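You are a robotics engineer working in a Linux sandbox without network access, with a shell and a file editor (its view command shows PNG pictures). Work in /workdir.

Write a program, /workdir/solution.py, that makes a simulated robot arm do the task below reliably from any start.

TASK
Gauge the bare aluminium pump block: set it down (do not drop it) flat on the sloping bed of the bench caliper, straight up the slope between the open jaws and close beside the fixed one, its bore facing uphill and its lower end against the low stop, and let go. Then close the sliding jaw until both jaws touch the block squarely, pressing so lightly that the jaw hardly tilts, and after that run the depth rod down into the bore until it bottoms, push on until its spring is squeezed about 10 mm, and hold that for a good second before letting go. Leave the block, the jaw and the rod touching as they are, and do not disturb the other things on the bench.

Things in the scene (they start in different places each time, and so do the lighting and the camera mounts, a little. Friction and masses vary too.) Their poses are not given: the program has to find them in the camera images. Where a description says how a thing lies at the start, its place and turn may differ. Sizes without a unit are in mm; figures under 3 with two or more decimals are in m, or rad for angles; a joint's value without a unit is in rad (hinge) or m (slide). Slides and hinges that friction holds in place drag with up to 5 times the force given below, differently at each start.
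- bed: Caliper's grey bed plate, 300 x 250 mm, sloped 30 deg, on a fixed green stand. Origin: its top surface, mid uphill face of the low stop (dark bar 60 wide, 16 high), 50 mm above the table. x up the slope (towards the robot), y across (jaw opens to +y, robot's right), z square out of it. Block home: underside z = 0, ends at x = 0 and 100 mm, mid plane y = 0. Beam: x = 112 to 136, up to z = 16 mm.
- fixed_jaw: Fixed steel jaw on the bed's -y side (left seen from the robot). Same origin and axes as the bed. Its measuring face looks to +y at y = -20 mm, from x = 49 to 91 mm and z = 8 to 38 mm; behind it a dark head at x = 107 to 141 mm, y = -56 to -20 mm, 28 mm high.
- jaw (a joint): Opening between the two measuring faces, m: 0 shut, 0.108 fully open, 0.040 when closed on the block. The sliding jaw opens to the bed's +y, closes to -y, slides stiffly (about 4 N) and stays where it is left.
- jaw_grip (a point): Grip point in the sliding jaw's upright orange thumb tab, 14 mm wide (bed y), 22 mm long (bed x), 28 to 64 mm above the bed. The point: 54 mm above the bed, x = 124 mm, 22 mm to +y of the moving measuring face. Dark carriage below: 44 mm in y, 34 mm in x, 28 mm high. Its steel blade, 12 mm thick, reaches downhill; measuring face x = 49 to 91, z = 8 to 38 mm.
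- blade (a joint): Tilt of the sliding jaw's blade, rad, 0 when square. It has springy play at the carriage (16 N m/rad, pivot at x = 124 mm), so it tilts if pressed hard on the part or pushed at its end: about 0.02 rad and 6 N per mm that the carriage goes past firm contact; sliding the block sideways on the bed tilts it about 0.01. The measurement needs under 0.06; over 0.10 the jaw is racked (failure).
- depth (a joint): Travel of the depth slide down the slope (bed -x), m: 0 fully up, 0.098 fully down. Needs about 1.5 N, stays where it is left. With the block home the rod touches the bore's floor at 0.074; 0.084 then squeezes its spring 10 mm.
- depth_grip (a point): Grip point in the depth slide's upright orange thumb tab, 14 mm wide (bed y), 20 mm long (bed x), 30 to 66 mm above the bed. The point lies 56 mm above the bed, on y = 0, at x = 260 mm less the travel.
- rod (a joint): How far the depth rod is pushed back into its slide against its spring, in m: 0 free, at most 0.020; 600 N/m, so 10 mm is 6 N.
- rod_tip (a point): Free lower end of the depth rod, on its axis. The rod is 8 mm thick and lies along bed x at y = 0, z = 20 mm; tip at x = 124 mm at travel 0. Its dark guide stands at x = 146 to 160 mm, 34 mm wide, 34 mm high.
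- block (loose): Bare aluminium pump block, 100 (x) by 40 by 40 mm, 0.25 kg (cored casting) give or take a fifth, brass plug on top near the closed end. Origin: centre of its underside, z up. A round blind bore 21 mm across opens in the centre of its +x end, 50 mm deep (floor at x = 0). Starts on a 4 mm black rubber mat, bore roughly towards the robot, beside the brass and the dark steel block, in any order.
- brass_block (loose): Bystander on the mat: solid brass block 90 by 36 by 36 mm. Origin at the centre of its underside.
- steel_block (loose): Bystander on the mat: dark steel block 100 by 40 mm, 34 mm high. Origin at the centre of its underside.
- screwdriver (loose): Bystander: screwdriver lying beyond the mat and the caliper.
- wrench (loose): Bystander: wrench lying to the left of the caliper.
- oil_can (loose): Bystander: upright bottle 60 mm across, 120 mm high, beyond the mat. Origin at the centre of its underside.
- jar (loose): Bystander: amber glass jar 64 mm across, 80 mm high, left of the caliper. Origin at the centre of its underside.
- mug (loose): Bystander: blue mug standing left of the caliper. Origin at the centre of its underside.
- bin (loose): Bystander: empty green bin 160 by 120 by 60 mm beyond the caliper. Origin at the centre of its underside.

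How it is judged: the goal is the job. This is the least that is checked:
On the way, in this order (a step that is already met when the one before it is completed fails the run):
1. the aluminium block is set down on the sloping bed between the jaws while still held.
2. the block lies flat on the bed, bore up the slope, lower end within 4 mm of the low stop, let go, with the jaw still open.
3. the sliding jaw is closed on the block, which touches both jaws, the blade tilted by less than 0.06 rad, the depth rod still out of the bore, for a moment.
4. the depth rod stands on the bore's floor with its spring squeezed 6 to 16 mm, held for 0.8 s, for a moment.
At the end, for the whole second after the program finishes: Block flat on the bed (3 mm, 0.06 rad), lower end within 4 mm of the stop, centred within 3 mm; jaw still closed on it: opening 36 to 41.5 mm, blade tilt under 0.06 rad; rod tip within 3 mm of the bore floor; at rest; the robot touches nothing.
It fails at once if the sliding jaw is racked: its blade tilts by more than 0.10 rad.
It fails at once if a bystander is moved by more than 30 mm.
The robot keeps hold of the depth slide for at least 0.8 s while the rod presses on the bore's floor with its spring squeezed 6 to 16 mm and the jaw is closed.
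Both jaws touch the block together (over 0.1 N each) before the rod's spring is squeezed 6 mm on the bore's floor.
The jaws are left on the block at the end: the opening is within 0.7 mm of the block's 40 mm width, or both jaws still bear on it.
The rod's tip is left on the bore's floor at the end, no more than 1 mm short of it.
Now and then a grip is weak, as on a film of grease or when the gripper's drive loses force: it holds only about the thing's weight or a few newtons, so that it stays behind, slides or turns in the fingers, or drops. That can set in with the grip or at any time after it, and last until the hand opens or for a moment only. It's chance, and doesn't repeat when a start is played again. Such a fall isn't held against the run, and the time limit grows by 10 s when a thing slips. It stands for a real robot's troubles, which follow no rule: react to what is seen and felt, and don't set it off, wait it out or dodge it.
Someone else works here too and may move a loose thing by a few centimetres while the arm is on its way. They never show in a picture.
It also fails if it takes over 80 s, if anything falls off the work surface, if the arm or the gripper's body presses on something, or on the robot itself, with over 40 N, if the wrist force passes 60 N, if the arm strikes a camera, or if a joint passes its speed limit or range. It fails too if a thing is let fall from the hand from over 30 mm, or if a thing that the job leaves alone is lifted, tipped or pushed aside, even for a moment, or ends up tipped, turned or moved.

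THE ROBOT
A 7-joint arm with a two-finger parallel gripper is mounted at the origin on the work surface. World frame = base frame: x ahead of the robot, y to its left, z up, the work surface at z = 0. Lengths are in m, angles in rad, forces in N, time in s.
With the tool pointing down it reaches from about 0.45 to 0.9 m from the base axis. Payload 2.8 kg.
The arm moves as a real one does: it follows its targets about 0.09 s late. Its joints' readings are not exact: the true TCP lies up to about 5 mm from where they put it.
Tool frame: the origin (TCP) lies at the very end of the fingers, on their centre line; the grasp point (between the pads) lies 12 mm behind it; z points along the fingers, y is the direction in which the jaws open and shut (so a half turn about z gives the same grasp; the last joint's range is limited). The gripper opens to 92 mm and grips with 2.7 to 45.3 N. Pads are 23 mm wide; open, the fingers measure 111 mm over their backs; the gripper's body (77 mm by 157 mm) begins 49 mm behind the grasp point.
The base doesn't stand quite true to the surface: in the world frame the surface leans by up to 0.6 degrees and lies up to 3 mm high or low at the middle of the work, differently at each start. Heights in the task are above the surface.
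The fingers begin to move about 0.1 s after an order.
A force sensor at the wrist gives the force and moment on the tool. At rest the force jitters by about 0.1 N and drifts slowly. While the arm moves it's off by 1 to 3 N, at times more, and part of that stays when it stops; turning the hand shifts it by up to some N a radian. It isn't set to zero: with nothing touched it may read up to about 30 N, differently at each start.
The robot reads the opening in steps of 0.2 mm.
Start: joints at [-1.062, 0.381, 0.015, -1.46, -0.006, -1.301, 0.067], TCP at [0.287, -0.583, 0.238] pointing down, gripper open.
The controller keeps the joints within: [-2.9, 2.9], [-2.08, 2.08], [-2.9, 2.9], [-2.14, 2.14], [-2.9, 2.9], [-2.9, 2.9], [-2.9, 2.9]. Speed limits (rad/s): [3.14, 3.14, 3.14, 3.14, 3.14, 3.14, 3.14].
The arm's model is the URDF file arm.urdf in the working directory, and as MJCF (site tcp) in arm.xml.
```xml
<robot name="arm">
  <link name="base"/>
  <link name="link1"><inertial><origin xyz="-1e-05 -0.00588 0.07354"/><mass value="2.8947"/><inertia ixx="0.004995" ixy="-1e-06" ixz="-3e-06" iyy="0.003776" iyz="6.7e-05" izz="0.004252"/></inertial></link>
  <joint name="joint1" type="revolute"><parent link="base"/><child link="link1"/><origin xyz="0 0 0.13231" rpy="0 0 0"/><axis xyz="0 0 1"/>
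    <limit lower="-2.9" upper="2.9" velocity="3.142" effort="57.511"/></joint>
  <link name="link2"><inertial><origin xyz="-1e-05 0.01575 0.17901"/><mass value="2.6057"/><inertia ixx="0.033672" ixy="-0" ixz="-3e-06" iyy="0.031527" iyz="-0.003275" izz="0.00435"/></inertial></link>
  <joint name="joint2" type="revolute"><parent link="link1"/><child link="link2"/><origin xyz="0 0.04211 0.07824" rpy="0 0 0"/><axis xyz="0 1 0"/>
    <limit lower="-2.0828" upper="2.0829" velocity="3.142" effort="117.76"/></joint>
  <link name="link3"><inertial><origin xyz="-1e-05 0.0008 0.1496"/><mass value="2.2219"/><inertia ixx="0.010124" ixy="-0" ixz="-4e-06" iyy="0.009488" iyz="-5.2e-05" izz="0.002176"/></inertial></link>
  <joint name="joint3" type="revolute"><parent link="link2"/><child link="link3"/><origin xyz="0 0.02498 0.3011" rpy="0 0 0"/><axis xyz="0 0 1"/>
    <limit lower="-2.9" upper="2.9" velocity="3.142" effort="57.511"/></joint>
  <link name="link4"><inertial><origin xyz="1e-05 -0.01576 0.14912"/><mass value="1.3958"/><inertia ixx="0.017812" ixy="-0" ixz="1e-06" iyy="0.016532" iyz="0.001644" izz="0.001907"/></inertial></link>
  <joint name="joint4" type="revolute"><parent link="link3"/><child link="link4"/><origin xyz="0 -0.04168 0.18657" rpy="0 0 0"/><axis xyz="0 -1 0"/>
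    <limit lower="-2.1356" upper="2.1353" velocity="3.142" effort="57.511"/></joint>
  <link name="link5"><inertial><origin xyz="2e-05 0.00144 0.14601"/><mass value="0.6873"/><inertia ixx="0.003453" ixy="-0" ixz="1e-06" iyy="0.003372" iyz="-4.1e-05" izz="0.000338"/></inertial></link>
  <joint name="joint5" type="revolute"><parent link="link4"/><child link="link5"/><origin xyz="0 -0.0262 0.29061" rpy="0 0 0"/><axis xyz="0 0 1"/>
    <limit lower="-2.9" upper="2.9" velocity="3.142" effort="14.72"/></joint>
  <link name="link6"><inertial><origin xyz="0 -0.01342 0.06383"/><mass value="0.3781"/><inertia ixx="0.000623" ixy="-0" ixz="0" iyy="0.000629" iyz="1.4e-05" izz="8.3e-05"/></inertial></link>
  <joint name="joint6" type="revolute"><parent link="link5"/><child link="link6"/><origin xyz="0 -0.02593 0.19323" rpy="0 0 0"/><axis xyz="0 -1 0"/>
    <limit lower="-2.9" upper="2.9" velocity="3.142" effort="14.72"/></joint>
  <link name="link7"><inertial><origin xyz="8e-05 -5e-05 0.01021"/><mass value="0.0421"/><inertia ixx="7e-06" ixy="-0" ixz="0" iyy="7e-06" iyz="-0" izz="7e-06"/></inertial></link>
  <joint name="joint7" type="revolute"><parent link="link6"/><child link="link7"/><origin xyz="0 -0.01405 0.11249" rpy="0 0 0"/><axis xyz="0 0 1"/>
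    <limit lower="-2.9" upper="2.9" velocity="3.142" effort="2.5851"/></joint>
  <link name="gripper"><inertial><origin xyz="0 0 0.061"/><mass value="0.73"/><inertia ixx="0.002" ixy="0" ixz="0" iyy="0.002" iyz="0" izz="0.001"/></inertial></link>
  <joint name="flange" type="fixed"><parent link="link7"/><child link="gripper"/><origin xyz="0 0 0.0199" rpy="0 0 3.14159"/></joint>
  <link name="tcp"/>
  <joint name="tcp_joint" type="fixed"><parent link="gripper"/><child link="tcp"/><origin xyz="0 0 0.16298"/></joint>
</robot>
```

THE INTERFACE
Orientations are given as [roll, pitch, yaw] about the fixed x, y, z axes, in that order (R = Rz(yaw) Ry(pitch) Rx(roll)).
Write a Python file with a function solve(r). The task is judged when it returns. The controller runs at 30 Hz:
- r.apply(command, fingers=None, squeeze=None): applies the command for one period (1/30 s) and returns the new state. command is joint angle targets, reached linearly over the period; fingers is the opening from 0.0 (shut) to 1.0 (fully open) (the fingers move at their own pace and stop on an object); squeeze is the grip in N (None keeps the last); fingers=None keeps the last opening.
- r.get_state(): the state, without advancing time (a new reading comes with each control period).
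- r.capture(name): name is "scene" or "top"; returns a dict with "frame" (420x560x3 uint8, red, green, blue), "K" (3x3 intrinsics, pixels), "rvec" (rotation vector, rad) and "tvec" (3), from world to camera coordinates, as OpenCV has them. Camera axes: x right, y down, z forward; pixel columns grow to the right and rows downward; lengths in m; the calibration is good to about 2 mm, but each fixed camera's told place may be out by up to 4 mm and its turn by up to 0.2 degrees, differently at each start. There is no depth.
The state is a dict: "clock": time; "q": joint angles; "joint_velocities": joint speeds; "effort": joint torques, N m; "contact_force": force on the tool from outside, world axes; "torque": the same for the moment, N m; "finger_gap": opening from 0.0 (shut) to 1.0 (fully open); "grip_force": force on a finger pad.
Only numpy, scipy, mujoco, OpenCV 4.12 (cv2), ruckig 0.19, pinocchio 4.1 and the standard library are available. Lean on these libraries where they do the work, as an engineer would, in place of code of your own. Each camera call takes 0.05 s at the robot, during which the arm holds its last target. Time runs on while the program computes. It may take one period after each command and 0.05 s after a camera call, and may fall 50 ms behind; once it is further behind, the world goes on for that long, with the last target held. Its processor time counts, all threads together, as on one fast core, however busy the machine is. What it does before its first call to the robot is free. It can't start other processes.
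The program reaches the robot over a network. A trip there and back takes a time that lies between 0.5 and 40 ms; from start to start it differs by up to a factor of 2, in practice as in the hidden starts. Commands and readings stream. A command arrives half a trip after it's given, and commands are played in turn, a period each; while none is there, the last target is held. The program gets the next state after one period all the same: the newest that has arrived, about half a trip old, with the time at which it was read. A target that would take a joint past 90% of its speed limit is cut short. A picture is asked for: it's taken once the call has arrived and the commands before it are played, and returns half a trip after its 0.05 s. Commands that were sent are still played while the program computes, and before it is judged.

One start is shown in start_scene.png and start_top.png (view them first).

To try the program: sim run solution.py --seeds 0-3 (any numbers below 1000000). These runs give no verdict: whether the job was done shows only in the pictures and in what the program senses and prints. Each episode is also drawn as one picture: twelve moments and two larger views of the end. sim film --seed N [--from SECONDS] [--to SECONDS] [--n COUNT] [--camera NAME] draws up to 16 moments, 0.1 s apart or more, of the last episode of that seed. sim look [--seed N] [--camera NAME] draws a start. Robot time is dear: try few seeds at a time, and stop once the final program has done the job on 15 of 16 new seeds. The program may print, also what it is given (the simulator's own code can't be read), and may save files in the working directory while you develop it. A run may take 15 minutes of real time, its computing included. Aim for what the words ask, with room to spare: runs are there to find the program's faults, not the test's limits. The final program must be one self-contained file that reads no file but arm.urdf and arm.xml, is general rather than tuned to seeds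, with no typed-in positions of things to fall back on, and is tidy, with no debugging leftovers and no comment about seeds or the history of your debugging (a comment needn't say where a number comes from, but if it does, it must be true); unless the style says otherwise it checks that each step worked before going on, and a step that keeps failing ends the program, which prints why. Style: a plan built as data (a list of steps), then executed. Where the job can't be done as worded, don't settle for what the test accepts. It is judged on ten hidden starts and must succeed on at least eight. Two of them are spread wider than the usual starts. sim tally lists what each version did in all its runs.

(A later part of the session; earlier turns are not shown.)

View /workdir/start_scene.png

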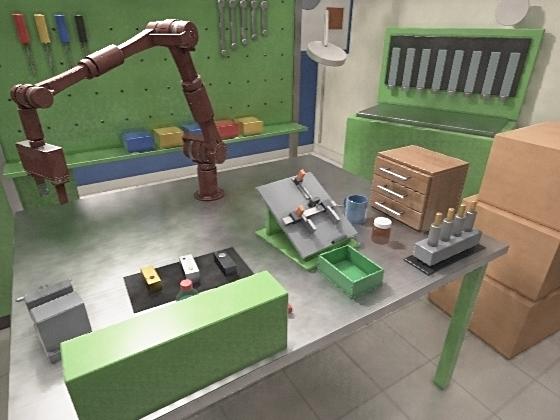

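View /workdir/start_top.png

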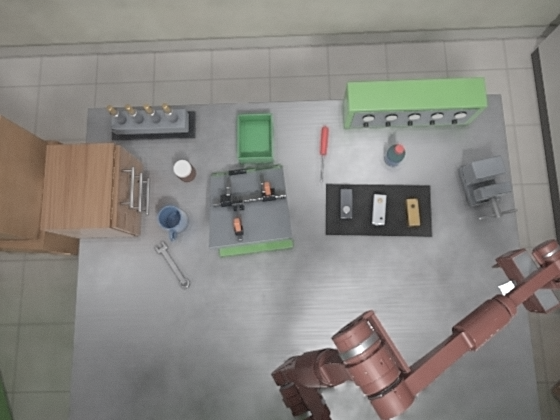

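```bash
cd /workdir; cat > solution.py <<'E'
"""Gauge the aluminium pump block in the bench caliper.

The cameras locate the caliper and the block by fitting box models to the pictures; the last
millimetres are found by touch. The job is the list PLAN at the end of the file.
Lengths are in m, except in the box models and where they are multiplied by MM.
"""
import itertools
from collections import Counter, namedtuple

import cv2
import mujoco
import numpy as np
import ruckig
from scipy.spatial.transform import Rotation

MM = 1e-3
DT = 1 / 30

# The bench
SLOPE = np.radians(30)
BED_HEIGHT = 50 * MM
MAT_HEIGHT = 4 * MM
BLOCK_LENGTH = 100 * MM
BLOCK_WIDTH = 40 * MM
BEAM_X = 112 * MM
ROD_TIP_X = 124 * MM        # at travel 0
JAW_TAB_X = 124 * MM
JAW_TAB_Y = 2 * MM          # at opening 0
JAW_TAB_WIDTH = 14 * MM
DEPTH_TAB_X = 260 * MM      # at travel 0
DEPTH_TAB_LENGTH = 20 * MM
FLOOR_TRAVEL = 74 * MM      # depth travel at which the rod meets the bore's floor
ROD_SPRING = 600.0          # N/m

# The robot
FULL_GAP = 92 * MM
GRIP = 45.0                 # N
JOINT_RANGE = np.array([2.9, 2.08, 2.9, 2.14, 2.9, 2.9, 2.9]) - 0.04
WRIST_LEVER = 0.145         # from the force sensor to the pads
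CRASH_FORCE = 35.0          # N

# The way the job is done
BLOCK_GRIP_Z = 12 * MM      # fingertips above the block's underside
LOW_GRIP_X = -29 * MM       # a grip here on the block keeps the fingers downhill of the fixed jaw
CARRY_Z = 160 * MM          # fingertips above the table: the block clears the oil can
TAB_GRIP_Z = 47 * MM        # fingertips above the bed
HOVER_Z = 88 * MM           # fingertips above the bed, clear of the tabs
JAW_PRESS = 6.0             # N on the block, over and above the jaw's drag
ROD_SQUEEZE = 10 * MM
HOLD_TIME = 1.5
TRIES = 3


class Fault(Exception):
    """A step did not work."""


def require(condition, message):
    if not condition:
        raise Fault(message)


# ---------------------------------------------------------------- geometry

def pose(x=0.0, y=0.0, z=0.0, roll=0.0, pitch=0.0, yaw=0.0):
    frame = np.eye(4)
    frame[:3, :3] = Rotation.from_euler("xyz", (roll, pitch, yaw)).as_matrix()
    frame[:3, 3] = x, y, z
    return frame


def hand(x, y, z, turn=0.0):
    """Tool pose pointing down a frame's z axis; unturned, the fingers close along its y axis."""
    return pose(x, y, z, roll=np.pi, yaw=np.pi + turn)


def shifted(frame, offset):
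    frame = frame.copy()
    frame[:3, 3] += offset
    return frame


def transform(frame, points):
    return np.asarray(points) @ frame[:3, :3].T + frame[:3, 3]


def place_in(frame, other):
    """Origin of the other frame in this frame's coordinates."""
    return (other[:3, 3] - frame[:3, 3]) @ frame[:3, :3]


CORNERS = np.array(list(itertools.product((0, 1), repeat=3)))
FACES = np.array([[0, 1, 3, 2], [4, 6, 7, 5], [0, 4, 5, 1],
                  [2, 3, 7, 6], [0, 2, 6, 4], [1, 5, 7, 3]])


def boxes(frame, *rows):
    """Turn rows (drawing layer, x0, x1, y0, y1, z0, z1) in mm into (layer, world corners)."""
    spans = np.array(rows)[:, 1:].reshape(-1, 3, 2) * MM
    corners = transform(frame, spans[:, [0, 1, 2], CORNERS])
    return [(row[0], box) for row, box in zip(rows, corners)]


def bed_pose(x, y, z, yaw):
    return pose(x, y, z, pitch=-SLOPE, yaw=yaw)


def caliper_model(bed, opening, travel):
    face = (opening - BLOCK_WIDTH / 2) / MM
    slide = (DEPTH_TAB_X - travel) / MM
    stand = boxes(bed @ pose(pitch=SLOPE) @ pose(z=-BED_HEIGHT),
                  (0, -17, 269, -81, 151, 0, 9),                    # foot
                  (1, 195, 213, -70, 139, 9, 155),                  # tall leg
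                  (1, 5, 20, -70, 139, 9, 45))                      # short leg
    return stand + boxes(bed,
                         (2, -10, 290, -95, 155, -8, 0),            # bed
                         (3, 112, 136, -82, 153, 0, 16),            # beam
                         (3, 160, 279, -12, 12, 0, 3),              # depth slide's track
                         (3, 146, 160, -17, 17, 0, 34),             # rod guide
                         (4, 107, 141, -56, -20, 0, 28),            # head
                         (4, 91, 107, -32, -22, 4, 35),             # fixed jaw
                         (4, 49, 91, -32, -20, 8, 38),
                         (4, slide - 12, slide + 12, -14, 14, 0, 26),
                         (4, 160, slide - 12, -3, 3, 17, 23),       # rod
                         (7, -9, 0, -30, 30, 0, 16),                # low stop
                         (7, 107, 141, face, face + 44, 0, 28),     # carriage
                         (7, 91, 107, face + 2, face + 12, 4, 35),  # sliding jaw
                         (7, 49, 91, face, face + 12, 8, 38),
                         (8, 113, 135, face + 15, face + 29, 28, 64),  # tabs
                         (8, slide - 10, slide + 10, -7, 7, 30, 66))


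def block_model(block):
    return boxes(block,
                 (5, -50, 50, -20, 20, 0, 40),
                 (6, -37, -23, -7, 7, 40, 42),      # brass plug
                 (6, 27, 33, 6, 12, 40, 40.1))      # small dark port near the bore end


# ---------------------------------------------------------------- vision

class View:
    """A picture and its camera; shift (pixels) corrects the camera's told pose."""

    def __init__(self, shot, shift):
        rotation = cv2.Rodrigues(np.asarray(shot["rvec"], float))[0]
        self.image = shot["frame"].astype(np.float32)
        self.matrix = shot["K"] @ np.c_[rotation, shot["tvec"]]
        self.eye = -rotation.T @ shot["tvec"]
        self.shift = shift

    def project(self, points):
        h = points @ self.matrix[:, :3].T + self.matrix[:, 3]
        return h[..., :2] / h[..., 2:] + self.shift

    def at_height(self, pixel, z):
        ray = np.linalg.solve(self.matrix[:, :3], np.r_[pixel - self.shift, 1])
        return self.eye + ray * (z - self.eye[2]) / ray[2]

    def sample(self, image, grid):
        """Values of an image from this camera at a 2-D grid of world points."""
        uv = self.project(grid).astype(np.float32)
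        return cv2.remap(image, uv[..., 0], uv[..., 1], cv2.INTER_LINEAR)


class Patch:
    """Draws a box model over part of a view, in colours taken from the picture itself."""
    ZOOM = 4

    def __init__(self, view, model):
        uv = view.project(np.concatenate([box for _, box in model]))
        self.view = view
        self.corner = np.maximum(uv.min(0).astype(int) - 6, 0)
        end = np.maximum(uv.max(0).astype(int) + 7, 0)
        self.image = view.image[self.corner[1]:end[1], self.corner[0]:end[0]]
        require(self.image.size, "a thing lies outside the picture")
        self.zoomed = self.image.repeat(self.ZOOM, 0).repeat(self.ZOOM, 1)

    def outlines(self, model, shift):
        uv = self.view.project(np.array([box for _, box in model])) + shift
        sixteenths = ((uv - self.corner + 0.5) * self.ZOOM - 0.5) * 16
        return sixteenths[:, FACES].reshape(-1, 4, 2).round().astype(np.int32)

    def shrink(self, zoomed):
        size = self.image.shape[1::-1]
        return cv2.resize(zoomed, size, interpolation=cv2.INTER_AREA).astype(np.float32)

    def learn(self, model, shift):
        """Work out the visible faces, their colours and the background for this placing."""
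        faces = self.outlines(model, shift)
        rank = [10 * layer - np.linalg.norm(box.mean(0) - self.view.eye) for layer, box in model]
        self.order = [f for b in np.argsort(rank) for f in range(6 * b, 6 * b + 6)
                      if cv2.contourArea(faces[f], oriented=True) < 0]
        labels = np.zeros(self.zoomed.shape[:2], np.uint8)
        for f in self.order:
            cv2.fillConvexPoly(labels, faces[f], f + 1, shift=4)
        count = np.bincount(labels.ravel(), minlength=len(faces) + 1) + 1e-6
        sums = [np.bincount(labels.ravel(), c.ravel(), len(count)) for c in cv2.split(self.zoomed)]
        self.colours = (sums / count).T[1:].tolist()
        free = (self.shrink(np.float32(labels == 0)) > 0.99).astype(np.float32)
        around = (cv2.GaussianBlur(self.image * free[..., None], (0, 0), 2)
                  / (cv2.GaussianBlur(free, (0, 0), 2)[..., None] + 1e-9))
        self.background = cv2.resize(around.round().astype(np.uint8), labels.shape[::-1])

    def mismatch(self, model, shift, blur):
        faces, canvas = self.outlines(model, shift), self.background.copy()
        for f in self.order:
            cv2.fillConvexPoly(canvas, faces[f], self.colours[f], shift=4)
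        return cv2.GaussianBlur(self.shrink(canvas) - self.image, (0, 0), blur).ravel()


def fit(views, model, guess, steps, spreads, shift_spread=0.01):
    """Refine model(*parameters) against the views, coarse to fine (robust Gauss-Newton).

    steps are the parameters' difference steps and spreads say how far they may be from the
    guess. Returns the parameters and a further pixel shift for each view.
    """
    n, extra = len(guess), 2 * len(views)
    start = np.r_[guess, np.zeros(extra)]
    steps = np.r_[steps, np.full(extra, 0.5)]
    prior = np.diag(np.r_[spreads, np.full(extra, shift_spread)] ** -2.0)
    patches = [Patch(view, model(*guess)) for view in views]

    def mismatch(p, blur):
        placed = model(*p[:n])
        return np.concatenate([patch.mismatch(placed, shift, blur)
                               for patch, shift in zip(patches, p[n:].reshape(-1, 2))])

    p = start.copy()
    for blur in (2, 1.5, 1, 1, 0.7, 0.7, 0.5, 0.5, 0.5, 0.5):
        for patch, shift in zip(patches, p[n:].reshape(-1, 2)):
            patch.learn(model(*p[:n]), shift)
        error = mismatch(p, blur)
        slopes = np.array([mismatch(p + d, blur) - mismatch(p - d, blur)
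                           for d in np.diag(steps)]) / (2 * steps[:, None])
        outlier = np.repeat((error.reshape(-1, 3) ** 2).mean(1), 3) / 20 ** 2
        weighted = slopes / ((1 + outlier) * 200 ** 2)
        p -= np.linalg.solve(prior + weighted @ slopes.T, prior @ (p - start) + weighted @ error)
    return p[:n], p[n:].reshape(-1, 2)


def orangeness(image):
    r, g, b = cv2.split(cv2.GaussianBlur(image, (0, 0), 0.7))
    return np.clip(np.minimum(r - g - 0.5 * (g - b), 2.5 * (g - b)) / (0.15 * (r + 20)), 0, 1)


def guess_caliper(top, scene):
    """Try each orange spot as the depth tab: the other tab and the dark parts must match too."""
    orange = orangeness(top.image)
    orange_aside = cv2.dilate(orangeness(scene.image), np.ones((5, 5)))
    grey = top.image.mean(2) + 1
    dark = np.clip(2 - 2 * cv2.GaussianBlur(grey, (0, 0), 1) / cv2.blur(grey, (25, 25)), 0, 1)
    trials = np.array(list(itertools.product(np.pi + np.arange(-1, 1, 0.025),
                                             np.arange(60, 111, 4) * MM,
                                             np.arange(0, 26, 5) * MM)))
    yaws, openings, travels = trials.T
    marks = np.array([(260, 0, 56), (124, 2, 54),                   # the tabs
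                      (-5, -22, 12), (-5, 0, 12), (-5, 22, 12),     # the low stop
                      (130, -38, 28), (160, -10, 20)]) * MM         # the head, the rod guide
    marks = np.tile(marks, (len(trials), 1, 1))
    marks[:, 0, 0] -= travels
    marks[:, 1, 1] += openings
    turns = Rotation.from_euler("yz", np.c_[np.full(len(yaws), -SLOPE), yaws])
    marks = marks @ turns.inv().as_matrix()
    _, _, stats, centres = cv2.connectedComponentsWithStats(np.uint8(orange > 0.6))
    areas = stats[:, cv2.CC_STAT_AREA]
    best_score, best = 1.5, None
    for centre in centres[(areas > 15) & (areas < 250)]:
        origins = top.at_height(centre, BED_HEIGHT + marks[:, 0, 2].mean()) - marks[:, 0]
        points = marks + origins[:, None]
        scores = (top.sample(orange, points[:, :2]).min(1)
                  + scene.sample(orange_aside, points[:, :2]).mean(1) / 2
                  + top.sample(dark, points[:, 2:]).mean(1))
        i = scores.argmax()
        if scores[i] > best_score:
            best_score, best = scores[i], np.r_[origins[i, :2], BED_HEIGHT, trials[i]]
    require(best is not None, "the caliper is not to be seen")
    return best


def block_shaped_spots(view, feature, plane, x_span, y_span, count):
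    """(x, y, yaw) on a plane at which a block's top best covers high values of the feature."""
    cell = 3 * MM
    x, y = np.meshgrid(np.arange(*x_span, cell), np.arange(*y_span, cell), indexing="ij")
    flat = view.sample(feature, transform(plane, np.dstack([x, y, np.full_like(x, BLOCK_WIDTH)])))
    u, v = np.mgrid[-22:23, -22:23] * cell
    yaws = np.linspace(0, np.pi, 30, endpoint=False)
    scores = []
    for c, s in zip(np.cos(yaws), np.sin(yaws)):
        outside = np.maximum(abs(u * c + v * s) - BLOCK_LENGTH / 2,
                             abs(v * c - u * s) - BLOCK_WIDTH / 2)
        face, rim = outside < -MM, (outside > MM) & (outside < 10 * MM)
        scores.append(cv2.filter2D(flat, -1, face / face.sum() - rim / rim.sum()))
    best, yaw = np.max(scores, 0), yaws[np.argmax(scores, 0)]
    peaks = map(tuple, np.argwhere(best == cv2.dilate(best, np.ones((21, 21)))))
    return [(x[i], y[i], yaw[i]) for i in sorted(peaks, key=lambda i: -best[i])[:count]]


def block_likeness(view, block):
    """Over 1 if the view shows here an even face with the brass plug and the dark port on it."""
    def colours(xs, ys):
        grid = np.array([[(x, y, 41) for x in xs for y in ys]]) * MM
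        return view.sample(view.image, transform(block, grid))[0] + 1

    def yellow(rgb):
        return (rgb[:, 0] - rgb[:, 2]) / rgb.mean(1)

    face = np.r_[colours((-12, 0, 12), (-11, 0, 11)), colours((24, 32, 40), (-11, -5))]
    plug = colours((-34, -30, -26), (-4, 0, 4))
    port = colours((28, 30, 32), (7, 9, 11))
    level = np.median(face.mean(1))
    return min((yellow(plug).mean() - yellow(face).mean()) / 0.04,
               (1 - port.mean(1).min() / level) / 0.15,
               0.2 * level / (face.mean(1).std() + 1))


def best_block(views, plane, spots):
    """Refine each spot, either way round; returns the best one's (likeness, pose)."""
    def placed(x, y, yaw):
        return plane @ pose(x, y, yaw=yaw)

    def refine(guess, parts):
        return fit(views, lambda *p: block_model(placed(*p))[:parts], guess,
                   (1.5 * MM, 1.5 * MM, 0.03), (0.02, 0.02, 0.3))[0]

    def likeness(p):
        return max(block_likeness(view, placed(*p)) for view in views)

    outlines = [refine(spot, parts=1) for spot in spots]
    best = refine(max((p + (0, 0, turn) for p in outlines for turn in (0, np.pi)), key=likeness),
                  parts=3)
    return likeness(best), placed(*best)


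def change(before, now):
    difference = cv2.GaussianBlur(now.image - before.image, (0, 0), 0.7)
    return np.minimum(abs(difference).max(2), 20)


def block_moved(before, now, block):
    """Has the bright block left its outline, or spread beyond it, between the two views?"""
    outline = cv2.convexHull(now.project(block_model(block)[0][1]).round().astype(np.int32))
    inside = cv2.fillConvexPoly(np.zeros(now.image.shape[:2], np.uint8), outline, 1)
    rim = cv2.dilate(inside, np.ones((11, 11))) > inside
    old, new = before.image.min(2), now.image.min(2)
    return (np.mean(new[rim] > old[rim] + 30) > 0.04
            or np.mean((new < 0.55 * old)[inside > 0]) > 0.4)


# ---------------------------------------------------------------- the arm

def profile(distances, speed, acceleration):
    """Smooth rest-to-rest progress, 0 to 1 per period, for axes that move together."""
    distances = np.maximum(np.abs(distances), 1e-4)
    request, path = ruckig.InputParameter(1), ruckig.Trajectory(1)
    request.current_position, request.target_position = [0.0], [1.0]
    request.max_velocity = [np.min(speed / distances)]
    request.max_acceleration = [np.min(acceleration / distances)]
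    request.max_jerk = [8 * request.max_acceleration[0]]
    ruckig.Ruckig(1).calculate(request, path)
    times = np.linspace(0, path.duration, int(path.duration / DT) + 2)[1:]
    return np.array([path.at_time(t)[0][0] for t in times])


class Arm:
    """Moves and feels. The arm yields under load, so target and measured pose are kept apart."""

    def __init__(self, robot):
        self.model = mujoco.MjModel.from_xml_path("arm.xml")
        self.data = mujoco.MjData(self.model)
        self.robot = robot
        self.states = [robot.get_state()]
        self.home = self.q = np.array(self.states[0]["q"])
        self.target = self.forward(self.q)
        self.fingers = FULL_GAP
        self.held = None        # width of the thing that should be between the fingers

    def forward(self, q):
        self.data.qpos[:] = q
        mujoco.mj_kinematics(self.model, self.data)
        site, frame = self.data.site("tcp"), np.eye(4)
        frame[:3, :3], frame[:3, 3] = site.xmat.reshape(3, 3), site.xpos
        return frame

    def inverse(self, goal, q):
        """Joints near q for a tool pose. The third joint is kept, so the elbow stays up."""
        q, jacobian = q.copy(), np.zeros((6, 7))
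        for _ in range(60):
            now = self.forward(q)
            turn = Rotation.from_matrix(goal[:3, :3] @ now[:3, :3].T).as_rotvec()
            error = np.r_[goal[:3, 3] - now[:3, 3], turn]
            if abs(error).max() < 1e-5:
                q[6] = (q[6] + np.pi) % (2 * np.pi) - np.pi
                require(all(abs(q) < JOINT_RANGE), "a pose is beyond a joint's range")
                return q
            mujoco.mj_comPos(self.model, self.data)
            mujoco.mj_jacSite(self.model, self.data, jacobian[:3], jacobian[3:],
                              self.model.site("tcp").id)
            jacobian[:, 2] = 0
            step = np.linalg.lstsq(jacobian, error, rcond=1e-4)[0]
            q += step * min(1, 0.3 / abs(step).max())
        raise Fault("a pose is out of reach")

    @property
    def pose(self):
        return self.forward(self.states[-1]["q"])

    @property
    def gap(self):
        return self.states[-1]["finger_gap"] * FULL_GAP

    def mean(self, key, periods):
        return np.mean([state[key] for state in self.states[-periods:]], axis=0)

    def force(self, periods=3):
        return self.mean("contact_force", periods)

    def side_force(self, periods=2):
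        """Force across the fingers, from the wrist moment, which is the less noisy reading."""
        return np.cross(self.mean("torque", periods), self.target[:3, 2]) / WRIST_LEVER

    def send(self, q):
        """Command one period. Faults if the grip is lost or a large force is building up."""
        self.q, self.target = q, self.forward(q)
        self.states.append(self.robot.apply(q, self.fingers / FULL_GAP, GRIP))
        if self.held and abs(self.gap - self.held) > 3 * MM:
            self.held = None
            raise Fault("the grip was lost")
        rest, before, now = (self.states[i]["contact_force"] for i in (0, -2, -1))
        require(np.linalg.norm(now - rest) < max(CRASH_FORCE, np.linalg.norm(before - rest)),
                "the hand ran into something")

    def wait(self, seconds):
        for _ in range(round(seconds / DT)):
            self.send(self.q)

    def track(self, goal):
        """Step to a nearby pose, taking extra periods if a joint would be too fast."""
        q = self.inverse(goal, self.q)
        for between in np.linspace(self.q, q, int(abs(q - self.q).max() / (2.0 * DT)) + 2)[1:]:
            self.send(between)

    def swing(self, q):
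        """Move in joint space."""
        start = self.q
        for share in profile(q - start, 1.3, 3.0):
            self.send(start + share * (q - start))

    def move(self, *goals, speed=0.35):
        """Move in straight lines through the goals, rounding the corners by a few mm."""
        start, legs, end = self.target, [], 0
        for a, b in zip((start, *goals), goals):
            offset = b[:3, 3] - a[:3, 3]
            turn = Rotation.from_matrix(b[:3, :3] @ a[:3, :3].T)
            shares = profile([np.linalg.norm(offset), turn.magnitude()],
                             np.array([speed, 1.5]), np.array([1.0, 4.0]))
            first = max(end - min(6, len(shares) // 2), 0)
            end = first + len(shares)
            legs.append((np.arange(first, end), shares, offset, turn))
        for period in range(end):
            goal = start.copy()
            for periods, shares, offset, turn in legs:
                share = np.interp(period, periods, shares, left=0)
                goal[:3, 3] += share * offset
                goal[:3, :3] = (turn ** share).as_matrix() @ goal[:3, :3]
            self.track(goal)

    def creep(self, direction, speed, reach, until):
        """Advance steadily until the condition holds; False if it never does within reach."""
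        for _ in range(round(reach / (speed * DT))):
            if until():
                return True
            self.track(shifted(self.target, direction * speed * DT))
        return until()

    def touch(self, direction, speed, reach, force, sense=None):
        """Creep until a force opposes the motion; False if none does within reach."""
        sense = sense or self.force
        self.wait(0.25)
        free = sense(4)
        return self.creep(direction, speed, reach, lambda: (free - sense()) @ direction > force)

    def relax(self, direction, clearance=0.0):
        """Stop pressing: bring the target back to where the hand is, less the clearance."""
        lead = (self.target[:3, 3] - self.pose[:3, 3]) @ direction
        self.move(shifted(self.target, -(lead + clearance) * direction), speed=0.05)

    def grasp(self, width):
        self.set_fingers(width - 4 * MM, speed=0.08)
        self.fingers = 0.0
        self.wait(0.35)
        require(abs(self.gap - width) < 2.5 * MM,
                f"the fingers closed to {self.gap / MM:.1f} mm, not {width / MM:.0f} mm")
        require(self.mean("grip_force", 2) > GRIP / 2, "the grip is weak")
        self.held = width

    def set_fingers(self, gap, speed):
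        self.held = None
        for self.fingers in np.linspace(self.gap, gap, int(abs(gap - self.gap) / (speed * DT)) + 2):
            self.send(self.q)

    def release(self, gap, speed=0.05):
        self.set_fingers(gap, speed)
        self.wait(0.25)


# ---------------------------------------------------------------- the job

class Job:
    """What is known about the bench so far."""

    def __init__(self, robot):
        self.robot, self.arm = robot, Arm(robot)
        self.shifts = {"top": np.zeros(2), "scene": np.zeros(2)}
        self.first_views = None         # (top, scene) with the arm at home and the bed empty
        self.block_view = None          # scene view from when the block was last located
        self.bed_seen = None            # the bed's pose according to the cameras
        self.bed = None                 # the same according to the arm, corrected by touch
        self.opening = self.travel = None
        self.block = None
        self.block_on_bed = False
        self.way_back = []              # poses that lead the carried block back to where it lay
        self.finger_room = 13 * MM      # between each open finger and the block

    def look(self, *cameras):
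        return [View(self.robot.capture(name), self.shifts[name]) for name in cameras]

    def hand_on_bed(self):
        return place_in(self.bed, self.arm.pose)

    def jaw_tab(self, z):
        return self.bed @ hand(JAW_TAB_X, JAW_TAB_Y + self.opening, z)

    def depth_tab(self, z):
        return self.bed @ hand(DEPTH_TAB_X - self.travel, 0, z, turn=np.pi / 2)

    def hover(self):
        """The pose square above the hand's present one that is clear of the caliper."""
        rise = HOVER_Z - place_in(self.bed, self.arm.target)[2]
        return shifted(self.arm.target, max(rise, 0) * self.bed[:3, 2])


def find_caliper(job):
    views = job.look("top", "scene")
    found, shifts = fit(views, lambda *p: caliper_model(bed_pose(*p[:4]), *p[4:]),
                        guess_caliper(*views), np.array([1.5, 1.5, 1.5, 10, 1.5, 1.5]) * MM,
                        (0.05, 0.05, 0.002, 1, 0.05, 0.05), shift_spread=1.0)
    print("DBG caliper", found, shifts.ravel())
    require(abs(shifts).max() < 5, "the cameras disagree about the caliper")
    for name, view, shift in zip(("top", "scene"), views, shifts):
        job.shifts[name] = view.shift = shift
    job.first_views = views
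    job.bed = job.bed_seen = bed_pose(*found[:4])
    job.opening, job.travel = found[4:]


def clear_view(job):
    """Put down the block if it is held, and take the arm out of the cameras' way."""
    arm = job.arm
    if np.allclose(arm.q, arm.home):
        return
    arm.move(arm.pose)
    if arm.held:
        arm.move(*job.way_back)
        arm.touch(arm.target[:3, 2], 0.025, 45 * MM, force=4)
        arm.relax(arm.target[:3, 2])
    job.way_back = []
    arm.release(max(arm.gap, BLOCK_WIDTH + 8 * MM), speed=0.1)
    rise = np.clip(CARRY_Z - arm.target[2, 3], 0, 70 * MM)
    clear = shifted(arm.target, -rise * arm.target[:3, 2])
    arm.move(clear, shifted(clear, (0, 0, max(CARRY_Z + 10 * MM - clear[2, 3], 0))))
    arm.swing(arm.home)
    arm.wait(0.2)


def find_block(job):
    """Look for the block as a bright shape on the mat, else as a change on the bed or bench."""
    clear_view(job)
    top, scene = job.look("top", "scene")
    first_top, first_scene = job.first_views
    bench = (0.3, 0.9), (-0.65, 0.45)
    between_jaws = (-0.03, 0.13), (-0.05, 0.11)
    searches = [(top, top.image.min(2), pose(z=MAT_HEIGHT), bench, 3),
                (scene, change(first_scene, scene), job.bed_seen, between_jaws, 2),
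                (top, change(first_top, top), pose(), bench, 3)]
    for view, feature, plane, area, count in searches:
        on_bed = plane is job.bed_seen
        spots = block_shaped_spots(view, feature, plane, *area, count)
        likeness, block = best_block([top, scene] if on_bed else [top], plane, spots)
        print("DBG block", likeness, place_in(plane, block), block[:2, 0])
        if likeness > 1:
            job.block = job.bed @ np.linalg.inv(plane) @ block if on_bed else block
            job.block_on_bed, job.block_view = on_bed, scene
            return
    raise Fault("the block is not to be seen lying flat with its plug up")


def pick_up(job):
    arm, up = job.arm, job.block[:3, 2]
    above = job.block @ hand(0, 0, CARRY_Z)
    descent = 50 * MM
    arm.fingers = BLOCK_WIDTH + 2 * job.finger_room
    arm.swing(arm.inverse(above, arm.q))
    arm.move(job.block @ hand(0, 0, BLOCK_GRIP_Z + descent))
    require(not block_moved(job.block_view, *job.look("scene"), job.block),
            "the block has been moved")
    if arm.touch(-up, 0.045, descent, force=5):
        job.finger_room = 8 * MM
        raise Fault("a finger came down on something")
    arm.wait(0.3)
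    empty = arm.mean("torque", 4)
    arm.grasp(BLOCK_WIDTH)
    arm.move(shifted(arm.target, 12 * MM * up))
    arm.wait(0.3)
    tipping = (arm.mean("torque", 4) - empty) @ job.block[:3, 1]
    print("DBG tipping", tipping)
    require(abs(tipping) < 0.045, "the block is not held by its middle")


def carry(job):
    """Bring the block in from the side, downhill of the jaw's tab, to above the open jaws."""
    arm = job.arm
    lifted = job.block @ hand(0, 0, CARRY_Z)
    beside = job.bed @ pose(40 * MM, 220 * MM, 105 * MM, pitch=SLOPE) @ hand(0, 0, 0)
    over = job.bed @ hand(48 * MM, (job.opening - BLOCK_WIDTH) / 2, HOVER_Z)
    job.way_back = [lifted, job.block @ hand(0, 0, BLOCK_GRIP_Z + 35 * MM)]
    arm.move(lifted, beside, over)
    job.way_back = [over, beside, *job.way_back]


def set_down(job):
    """Lower the block between the stop and the beam, stepping aside from whatever it lands on."""
    arm, axes = job.arm, job.bed[:3, :3]
    spot = np.array([min(BEAM_X, ROD_TIP_X - job.travel) / 2,
                     min((job.opening - BLOCK_WIDTH) / 2, 22 * MM)])
    start = 46 * MM
    for _ in range(TRIES + 1):
        arm.move(job.bed @ hand(*spot, start), speed=0.1)
        arm.wait(0.25)
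        force, moment = arm.force(), arm.mean("torque", 3)
        arm.creep(-axes[:, 2], 0.025, start - 2 * MM, lambda: (arm.force() - force) @ axes[:, 2] > 4)
        arm.wait(0.2)
        force = (arm.force() - force) @ axes
        moment = (arm.mean("torque", 3) - moment) @ axes + np.cross((0, 0, 0.17), force)
        contact = np.array([-moment[1], moment[0]]) / max(force[2], 3)
        height = job.hand_on_bed()[2] - BLOCK_GRIP_Z
        print("DBG down", height / MM, contact / MM, force)
        if height < 9 * MM:
            break
        axis = np.argmax(abs(contact))
        spot[axis] -= np.sign(contact[axis]) * 4 * MM
        start = height + BLOCK_GRIP_Z + 6 * MM
        arm.relax(-axes[:, 2], clearance=6 * MM)
    else:
        raise Fault("the block does not go down between the jaws")
    arm.relax(-axes[:, 2])
    job.block = job.bed @ pose(*job.hand_on_bed()[:2], max(height, -3 * MM))
    job.block_on_bed, job.way_back = True, []
    arm.release(BLOCK_WIDTH + 8 * MM, speed=0.03)


def seat_block(job):
    """Take the block by its lower end and feel it home: fixed jaw, low stop, bed. Let go."""
    arm = job.arm
    uphill, across, up = job.bed[:3, :3].T
    grip = job.block @ hand(LOW_GRIP_X, 0, BLOCK_GRIP_Z)
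    if np.allclose(arm.q, arm.home):
        arm.fingers = BLOCK_WIDTH + 18 * MM
        arm.swing(arm.inverse(shifted(grip, 60 * MM * up + (0, 0, 50 * MM)), arm.q))
        arm.move(shifted(grip, 45 * MM * up))
        require(not arm.touch(-up, 0.045, 45 * MM, force=5), "a finger came down on something")
    arm.move(grip)
    arm.grasp(BLOCK_WIDTH)
    arm.move(job.bed @ hand(*(place_in(job.bed, grip) + (2 * MM, 0, 3 * MM))))

    require(arm.touch(-across, 0.015, job.hand_on_bed()[1] + 14 * MM, 2.5, arm.side_force),
            "the fixed jaw was not felt")
    y = job.hand_on_bed()[1]
    arm.relax(-across, clearance=1 * MM)
    require(abs(y) < 11 * MM, "the block met something before the fixed jaw")
    require(arm.touch(-uphill, 0.01, 18 * MM, 3.5, arm.side_force), "the low stop was not felt")
    arm.relax(-uphill, clearance=0.3 * MM)
    require(arm.touch(-up, 0.01, 12 * MM, force=5), "the bed was not felt")
    print("DBG seat", y / MM, job.hand_on_bed() / MM)
    z = job.hand_on_bed()[2] - BLOCK_GRIP_Z
    arm.relax(-up)
    arm.release(BLOCK_WIDTH + 18 * MM, speed=0.03)
    job.bed = job.bed @ pose(y=y, z=np.clip(z, -2 * MM, 3 * MM))


def check_block(job):
    job.arm.move(job.hover(), job.jaw_tab(HOVER_Z))
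    job.arm.wait(0.15)
    scene, = job.look("scene")
    nearby = [part for part in caliper_model(job.bed_seen, job.opening, job.travel)
              if part[0] in (4, 7)]
    (x, y, yaw), _ = fit([scene],
                         lambda x, y, yaw: nearby + block_model(job.bed_seen @ pose(x, y, yaw=yaw)),
                         (BLOCK_LENGTH / 2, 0, 0), (1.5 * MM, 1.5 * MM, 0.03), (0.02, 0.02, 0.3))
    print("DBG check", x / MM, y / MM, yaw, block_likeness(scene, job.bed_seen @ pose(x, y, yaw=yaw)))
    require(block_likeness(scene, job.bed_seen @ pose(x, y, yaw=yaw)) > 0.5
            and abs(x - BLOCK_LENGTH / 2) < 4 * MM and abs(y) < 5 * MM and abs(yaw) < 0.08,
            "the block is not seen lying against the stop beside the fixed jaw")


def take_tab(job, tab, width):
    """Come down over a thumb tab and grip it. tab(z) is the tool's pose z above the bed."""
    arm = job.arm
    arm.fingers = width + 26 * MM
    arm.move(job.hover(), tab(HOVER_Z), tab(TAB_GRIP_Z + 27 * MM))
    if arm.touch(-job.bed[:3, 2], 0.045, 27 * MM, force=6):
        raise Fault("a finger came down on the tab")
    try:
        arm.grasp(width)
    except Fault:
        arm.release(width + 26 * MM)
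        raise


def close_jaw(job):
    """Slide the jaw up to the block, learn its drag on the way, and press just a little more."""
    arm, shut = job.arm, -job.bed[:3, 1]

    def opening():
        return job.hand_on_bed()[1] + (arm.gap - JAW_TAB_WIDTH) / 2 - JAW_TAB_Y

    def slide(direction, speed, until):
        require(arm.creep(direction, speed, 100 * MM, until), "the jaw does not slide")

    take_tab(job, job.jaw_tab, JAW_TAB_WIDTH)
    print("DBG jaw", opening() / MM, job.opening / MM)
    try:
        slide(-shut, 0.03, lambda: opening() > BLOCK_WIDTH + 15 * MM)
        slide(shut, 0.035, lambda: opening() < BLOCK_WIDTH + 15 * MM)
        slide(shut, 0.01, lambda: opening() < BLOCK_WIDTH + 5 * MM)
        drag = arm.side_force(10)
        slide(shut, 0.008, lambda: (drag - arm.side_force()) @ shut > JAW_PRESS - 1
              or opening() < BLOCK_WIDTH - 4 * MM)
        arm.wait(0.4)
        press = (drag - arm.side_force()) @ shut
        print("DBG closed", opening() / MM, press)
        require(press > JAW_PRESS / 2 and abs(opening() - BLOCK_WIDTH) < 4 * MM,
                f"the jaw stopped at {opening() / MM:.1f} mm, pressing with {press:.1f} N")
    finally:
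        arm.held = None
        arm.relax(shut)
        job.opening = opening()
        arm.release(JAW_TAB_WIDTH + 22 * MM)


def floor_from_push(travels, forces):
    """Travel at which a steady drag starts to grow at the rod's spring rate."""
    trials = np.arange(travels[0], travels[-1], 0.1 * MM)
    spring = ROD_SPRING * np.maximum(travels - trials[:, None], 0)
    return trials[np.var(forces - spring, axis=1).argmin()]


def gauge_depth(job):
    """Run the rod to the bore's floor, squeeze its spring, hold, and let it ease back."""
    arm, down = job.arm, -job.bed[:3, 0]
    travels, forces = [], []

    def travel():
        return DEPTH_TAB_X - job.hand_on_bed()[0] - (arm.gap - DEPTH_TAB_LENGTH) / 2

    def slide(direction, speed, until):
        require(arm.creep(direction, speed, 100 * MM, until), "the depth slide does not move")

    def spring_felt():
        travels.append(travel())
        forces.append(-arm.force(1) @ down)
        return (len(forces) > 20 and np.mean(forces[-5:]) - np.median(forces) > 3.5
                or travel() > FLOOR_TRAVEL + ROD_SQUEEZE + 2 * MM)

    take_tab(job, job.depth_tab, DEPTH_TAB_LENGTH)
    print("DBG depth", travel() / MM, job.travel / MM)
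    try:
        slide(-down, 0.03, lambda: travel() < FLOOR_TRAVEL - 22 * MM)
        slide(down, 0.035, lambda: travel() > FLOOR_TRAVEL - 20 * MM)
        slide(down, 0.012, spring_felt)
        floor = floor_from_push(np.array(travels), np.array(forces))
        require(abs(floor - FLOOR_TRAVEL) < 9 * MM, "the rod did not meet the bore's floor")
        slide(down, 0.006, lambda: travel() > floor + ROD_SQUEEZE - 0.5 * MM)
        arm.wait(HOLD_TIME)
        squeeze = travel() - floor
        print("DBG floor", floor / MM, squeeze / MM, (-arm.force(20) @ down - np.median(forces[:30])) / .6)
        require(abs(squeeze - ROD_SQUEEZE) < 2.5 * MM,
                f"the rod's spring was squeezed {squeeze / MM:.1f} mm")
    finally:
        arm.held = None
        arm.relax(down)
        job.travel = travel()
        # Opened slowly, or the spring would throw the slide back and the rod off the floor.
        arm.release(DEPTH_TAB_LENGTH + 28 * MM, speed=0.018)


def check_result(job):
    arm = job.arm
    arm.move(job.hover(), job.depth_tab(HOVER_Z + 40 * MM))
    arm.swing(arm.home)
    (opening, travel, x, y), _ = fit(
        job.look("top", "scene"),
        lambda opening, travel, x, y: (caliper_model(job.bed_seen, opening, travel)
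                                       + block_model(job.bed_seen @ pose(x, y))),
        (BLOCK_WIDTH, FLOOR_TRAVEL + ROD_SQUEEZE / 2, BLOCK_LENGTH / 2, 0),
        [1.5 * MM] * 4, [0.02] * 4)
    seen = (f"opening {opening / MM:.1f} mm, depth travel {travel / MM:.1f} mm, "
            f"block {(x - BLOCK_LENGTH / 2) / MM:.1f} mm from the stop, {y / MM:.1f} mm off centre")
    require(abs(opening - BLOCK_WIDTH) < 3 * MM and travel > FLOOR_TRAVEL - 2 * MM
            and abs(x - BLOCK_LENGTH / 2) < 4 * MM and abs(y) < 3 * MM, f"the cameras show {seen}")
    print(f"Done. The cameras show {seen}.")


def off_bed(job):
    return not job.block_on_bed


# After a fault the plan resumes at the step named in retry_from.
Step = namedtuple("Step", "action retry_from needed", defaults=[lambda job: True])

PLAN = [
    Step(find_caliper, retry_from=find_caliper),
    Step(find_block, retry_from=find_block),
    Step(pick_up, retry_from=find_block, needed=off_bed),
    Step(carry, retry_from=find_block, needed=off_bed),
    Step(set_down, retry_from=find_block, needed=off_bed),
    Step(seat_block, retry_from=find_block),
    Step(check_block, retry_from=find_block),
    Step(close_jaw, retry_from=close_jaw),
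    Step(gauge_depth, retry_from=gauge_depth),
    Step(check_result, retry_from=check_result),
]


def solve(r):
    cv2.setNumThreads(1)
    job, faults, index = Job(r), Counter(), 0
    actions = [step.action for step in PLAN]
    while index < len(PLAN):
        step = PLAN[index]
        name = step.action.__name__
        try:
            if step.needed(job):
                step.action(job)
            index += 1
        except Fault as fault:
            faults[name] += 1
            print(f"{name}: {fault}")
            if faults[name] == TRIES:
                print(f"Stopping: {name} failed {TRIES} times.")
                return
            index = actions.index(step.retry_from)
E
cat > dev/off.py <<'E'
import sys,time; sys.path[:0]=['/workdir','/workdir/dev']
from view import load
import solution as S, numpy as np
np.set_printoptions(precision=4,suppress=True,linewidth=170); S.cv2.setNumThreads(1)
class R:
    def __init__(s,d): s.d=d; s.n=0
    def get_state(s): return s.d['state']
    def capture(s,n): s.n+=1; return s.d[n][(s.n-1)//2%3]
for s in range(24):
    j=S.Job(R(load(s))); t=time.process_time(); S.find_caliper(j); S.find_block(j); print(s,round(time.process_time()-t,2),j.arm.inverse(j.block@S.hand(0,0,.012),j.arm.q),j.arm.inverse(j.bed@S.hand(.02,0,.088),j.arm.q))
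E
OMP_NUM_THREADS=1 python dev/off.py
```

```text
DBG caliper [0.6607 0.1492 0.0508 2.9611 0.0837 0.0068] [-0.0511 -0.564  -0.412  -0.9234]
DBG block 3.9827185 [ 0.5113 -0.3538  0.    ] [-0.9856  0.1693]
0 0.71 [-0.5534  0.5442  0.0177 -1.7378 -0.0121 -0.8597 -0.3603] [ 0.1801  0.8702  0.0177 -0.9597  0.1755 -1.8006  0.3727]
DBG caliper [0.6912 0.1887 0.0486 3.3358 0.0907 0.0136] [-0.6913  0.185  -0.5673  1.349 ]
DBG block 3.5693743 [ 0.4615 -0.1856  0.    ] [-0.997  -0.0771]
1 0.71 [-0.3156  0.3507  0.0177 -2.0493 -0.009  -0.7417 -0.3695] [ 0.2917  1.0048  0.0177 -0.7283  0.0432 -1.929   0.1153]
DBG caliper [0.6654 0.1964 0.0504 2.9824 0.0943 0.013 ] [ 0.0403 -0.8386 -0.0342 -0.6687]
DBG block 3.727724 [ 0.5072 -0.2445  0.    ] [-0.7994  0.6008]
2 0.68 [-0.3912  0.4525  0.0177 -1.8896 -0.0108 -0.7996  0.2768] [ 0.2377  0.9045  0.0177 -0.8971  0.1935 -1.8217  0.4133]
DBG caliper [0.6099 0.1813 0.0488 3.1942 0.1051 0.004 ] [ 0.6194 -0.3001  0.1756  0.9183]
DBG block 3.8703687 [ 0.629  -0.1847  0.    ] [-0.9813  0.1926]
3 0.64 [-0.2365  0.598   0.0177 -1.6457 -0.0127 -0.8979 -0.0201] [ 0.2791  0.7952  0.0177 -1.1034  0.1094 -1.7526  0.2339]
DBG caliper [0.6611 0.1428 0.0511 2.9723 0.0968 0.0057] [ 0.5384 -0.2507  0.0525 -0.9634]
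DBG block 3.209137 [ 0.5198 -0.285   0.    ] [-0.9887  0.1501]
4 0.67 [-0.4467  0.4987  0.0176 -1.8139 -0.0114 -0.829  -0.2728] [ 0.1748  0.8703  0.0176 -0.9597  0.1676 -1.8036  0.3566]
DBG caliper [0.6042 0.2498 0.05   3.0678 0.0877 0.0112] [-0.2844 -0.2081 -0.2872 -0.4221]
DBG block 4.099021 [ 0.531 -0.197  0.   ] [-0.9993  0.0374]
5 0.65 [-0.2976  0.4577  0.0177 -1.8811 -0.0109 -0.8028 -0.2368] [ 0.3354  0.8086  0.0177 -1.0699  0.1976 -1.7435  0.4107]
DBG caliper [0.6354 0.1494 0.0502 3.0999 0.0829 0.004 ] [ 0.3706  0.0427  0.087  -0.0028]
DBG block 3.7069857 [ 0.4521 -0.2861  0.    ] [-0.994   0.1095]
6 0.63 [-0.5028  0.4092  0.0177 -1.9588 -0.0101 -0.7737 -0.3698] [ 0.214   0.8276  0.0177 -1.0416  0.1239 -1.7781  0.2652]
DBG caliper [0.5597 0.2558 0.0504 3.0403 0.0888 0.0065] [ 0.5082 -0.2394  0.7488 -0.838 ]
DBG block 3.5006323 [ 0.4486 -0.0411  0.    ] [-0.9923 -0.1235]
Traceback (most recent call last):
  File "/workdir/dev/off.py", line 10, in <module>
    j=S.Job(R(load(s))); t=time.process_time(); S.find_caliper(j); S.find_block(j); print(s,round(time.process_time()-t,2),j.arm.inverse(j.block@S.hand(0,0,.012),j.arm.q),j.arm.inverse(j.bed@S.hand(.02,0,.088),j.arm.q))
                                                                                                                           ~~~~~~~~~~~~~^^^^^^^^^^^^^^^^^^^^^^^^^^^^^^^^^^
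  File "/workdir/solution.py", line 394, in inverse
    require(all(abs(q) < JOINT_RANGE), "a pose is beyond a joint's range")
    ~~~~~~~^^^^^^^^^^^^^^^^^^^^^^^^^^^^^^^^^^^^^^^^^^^^^^^^^^^^^^^^^^^^^^^
  File "/workdir/solution.py", line 60, in require
    raise Fault(message)
solution.Fault: a pose is beyond a joint's range
```

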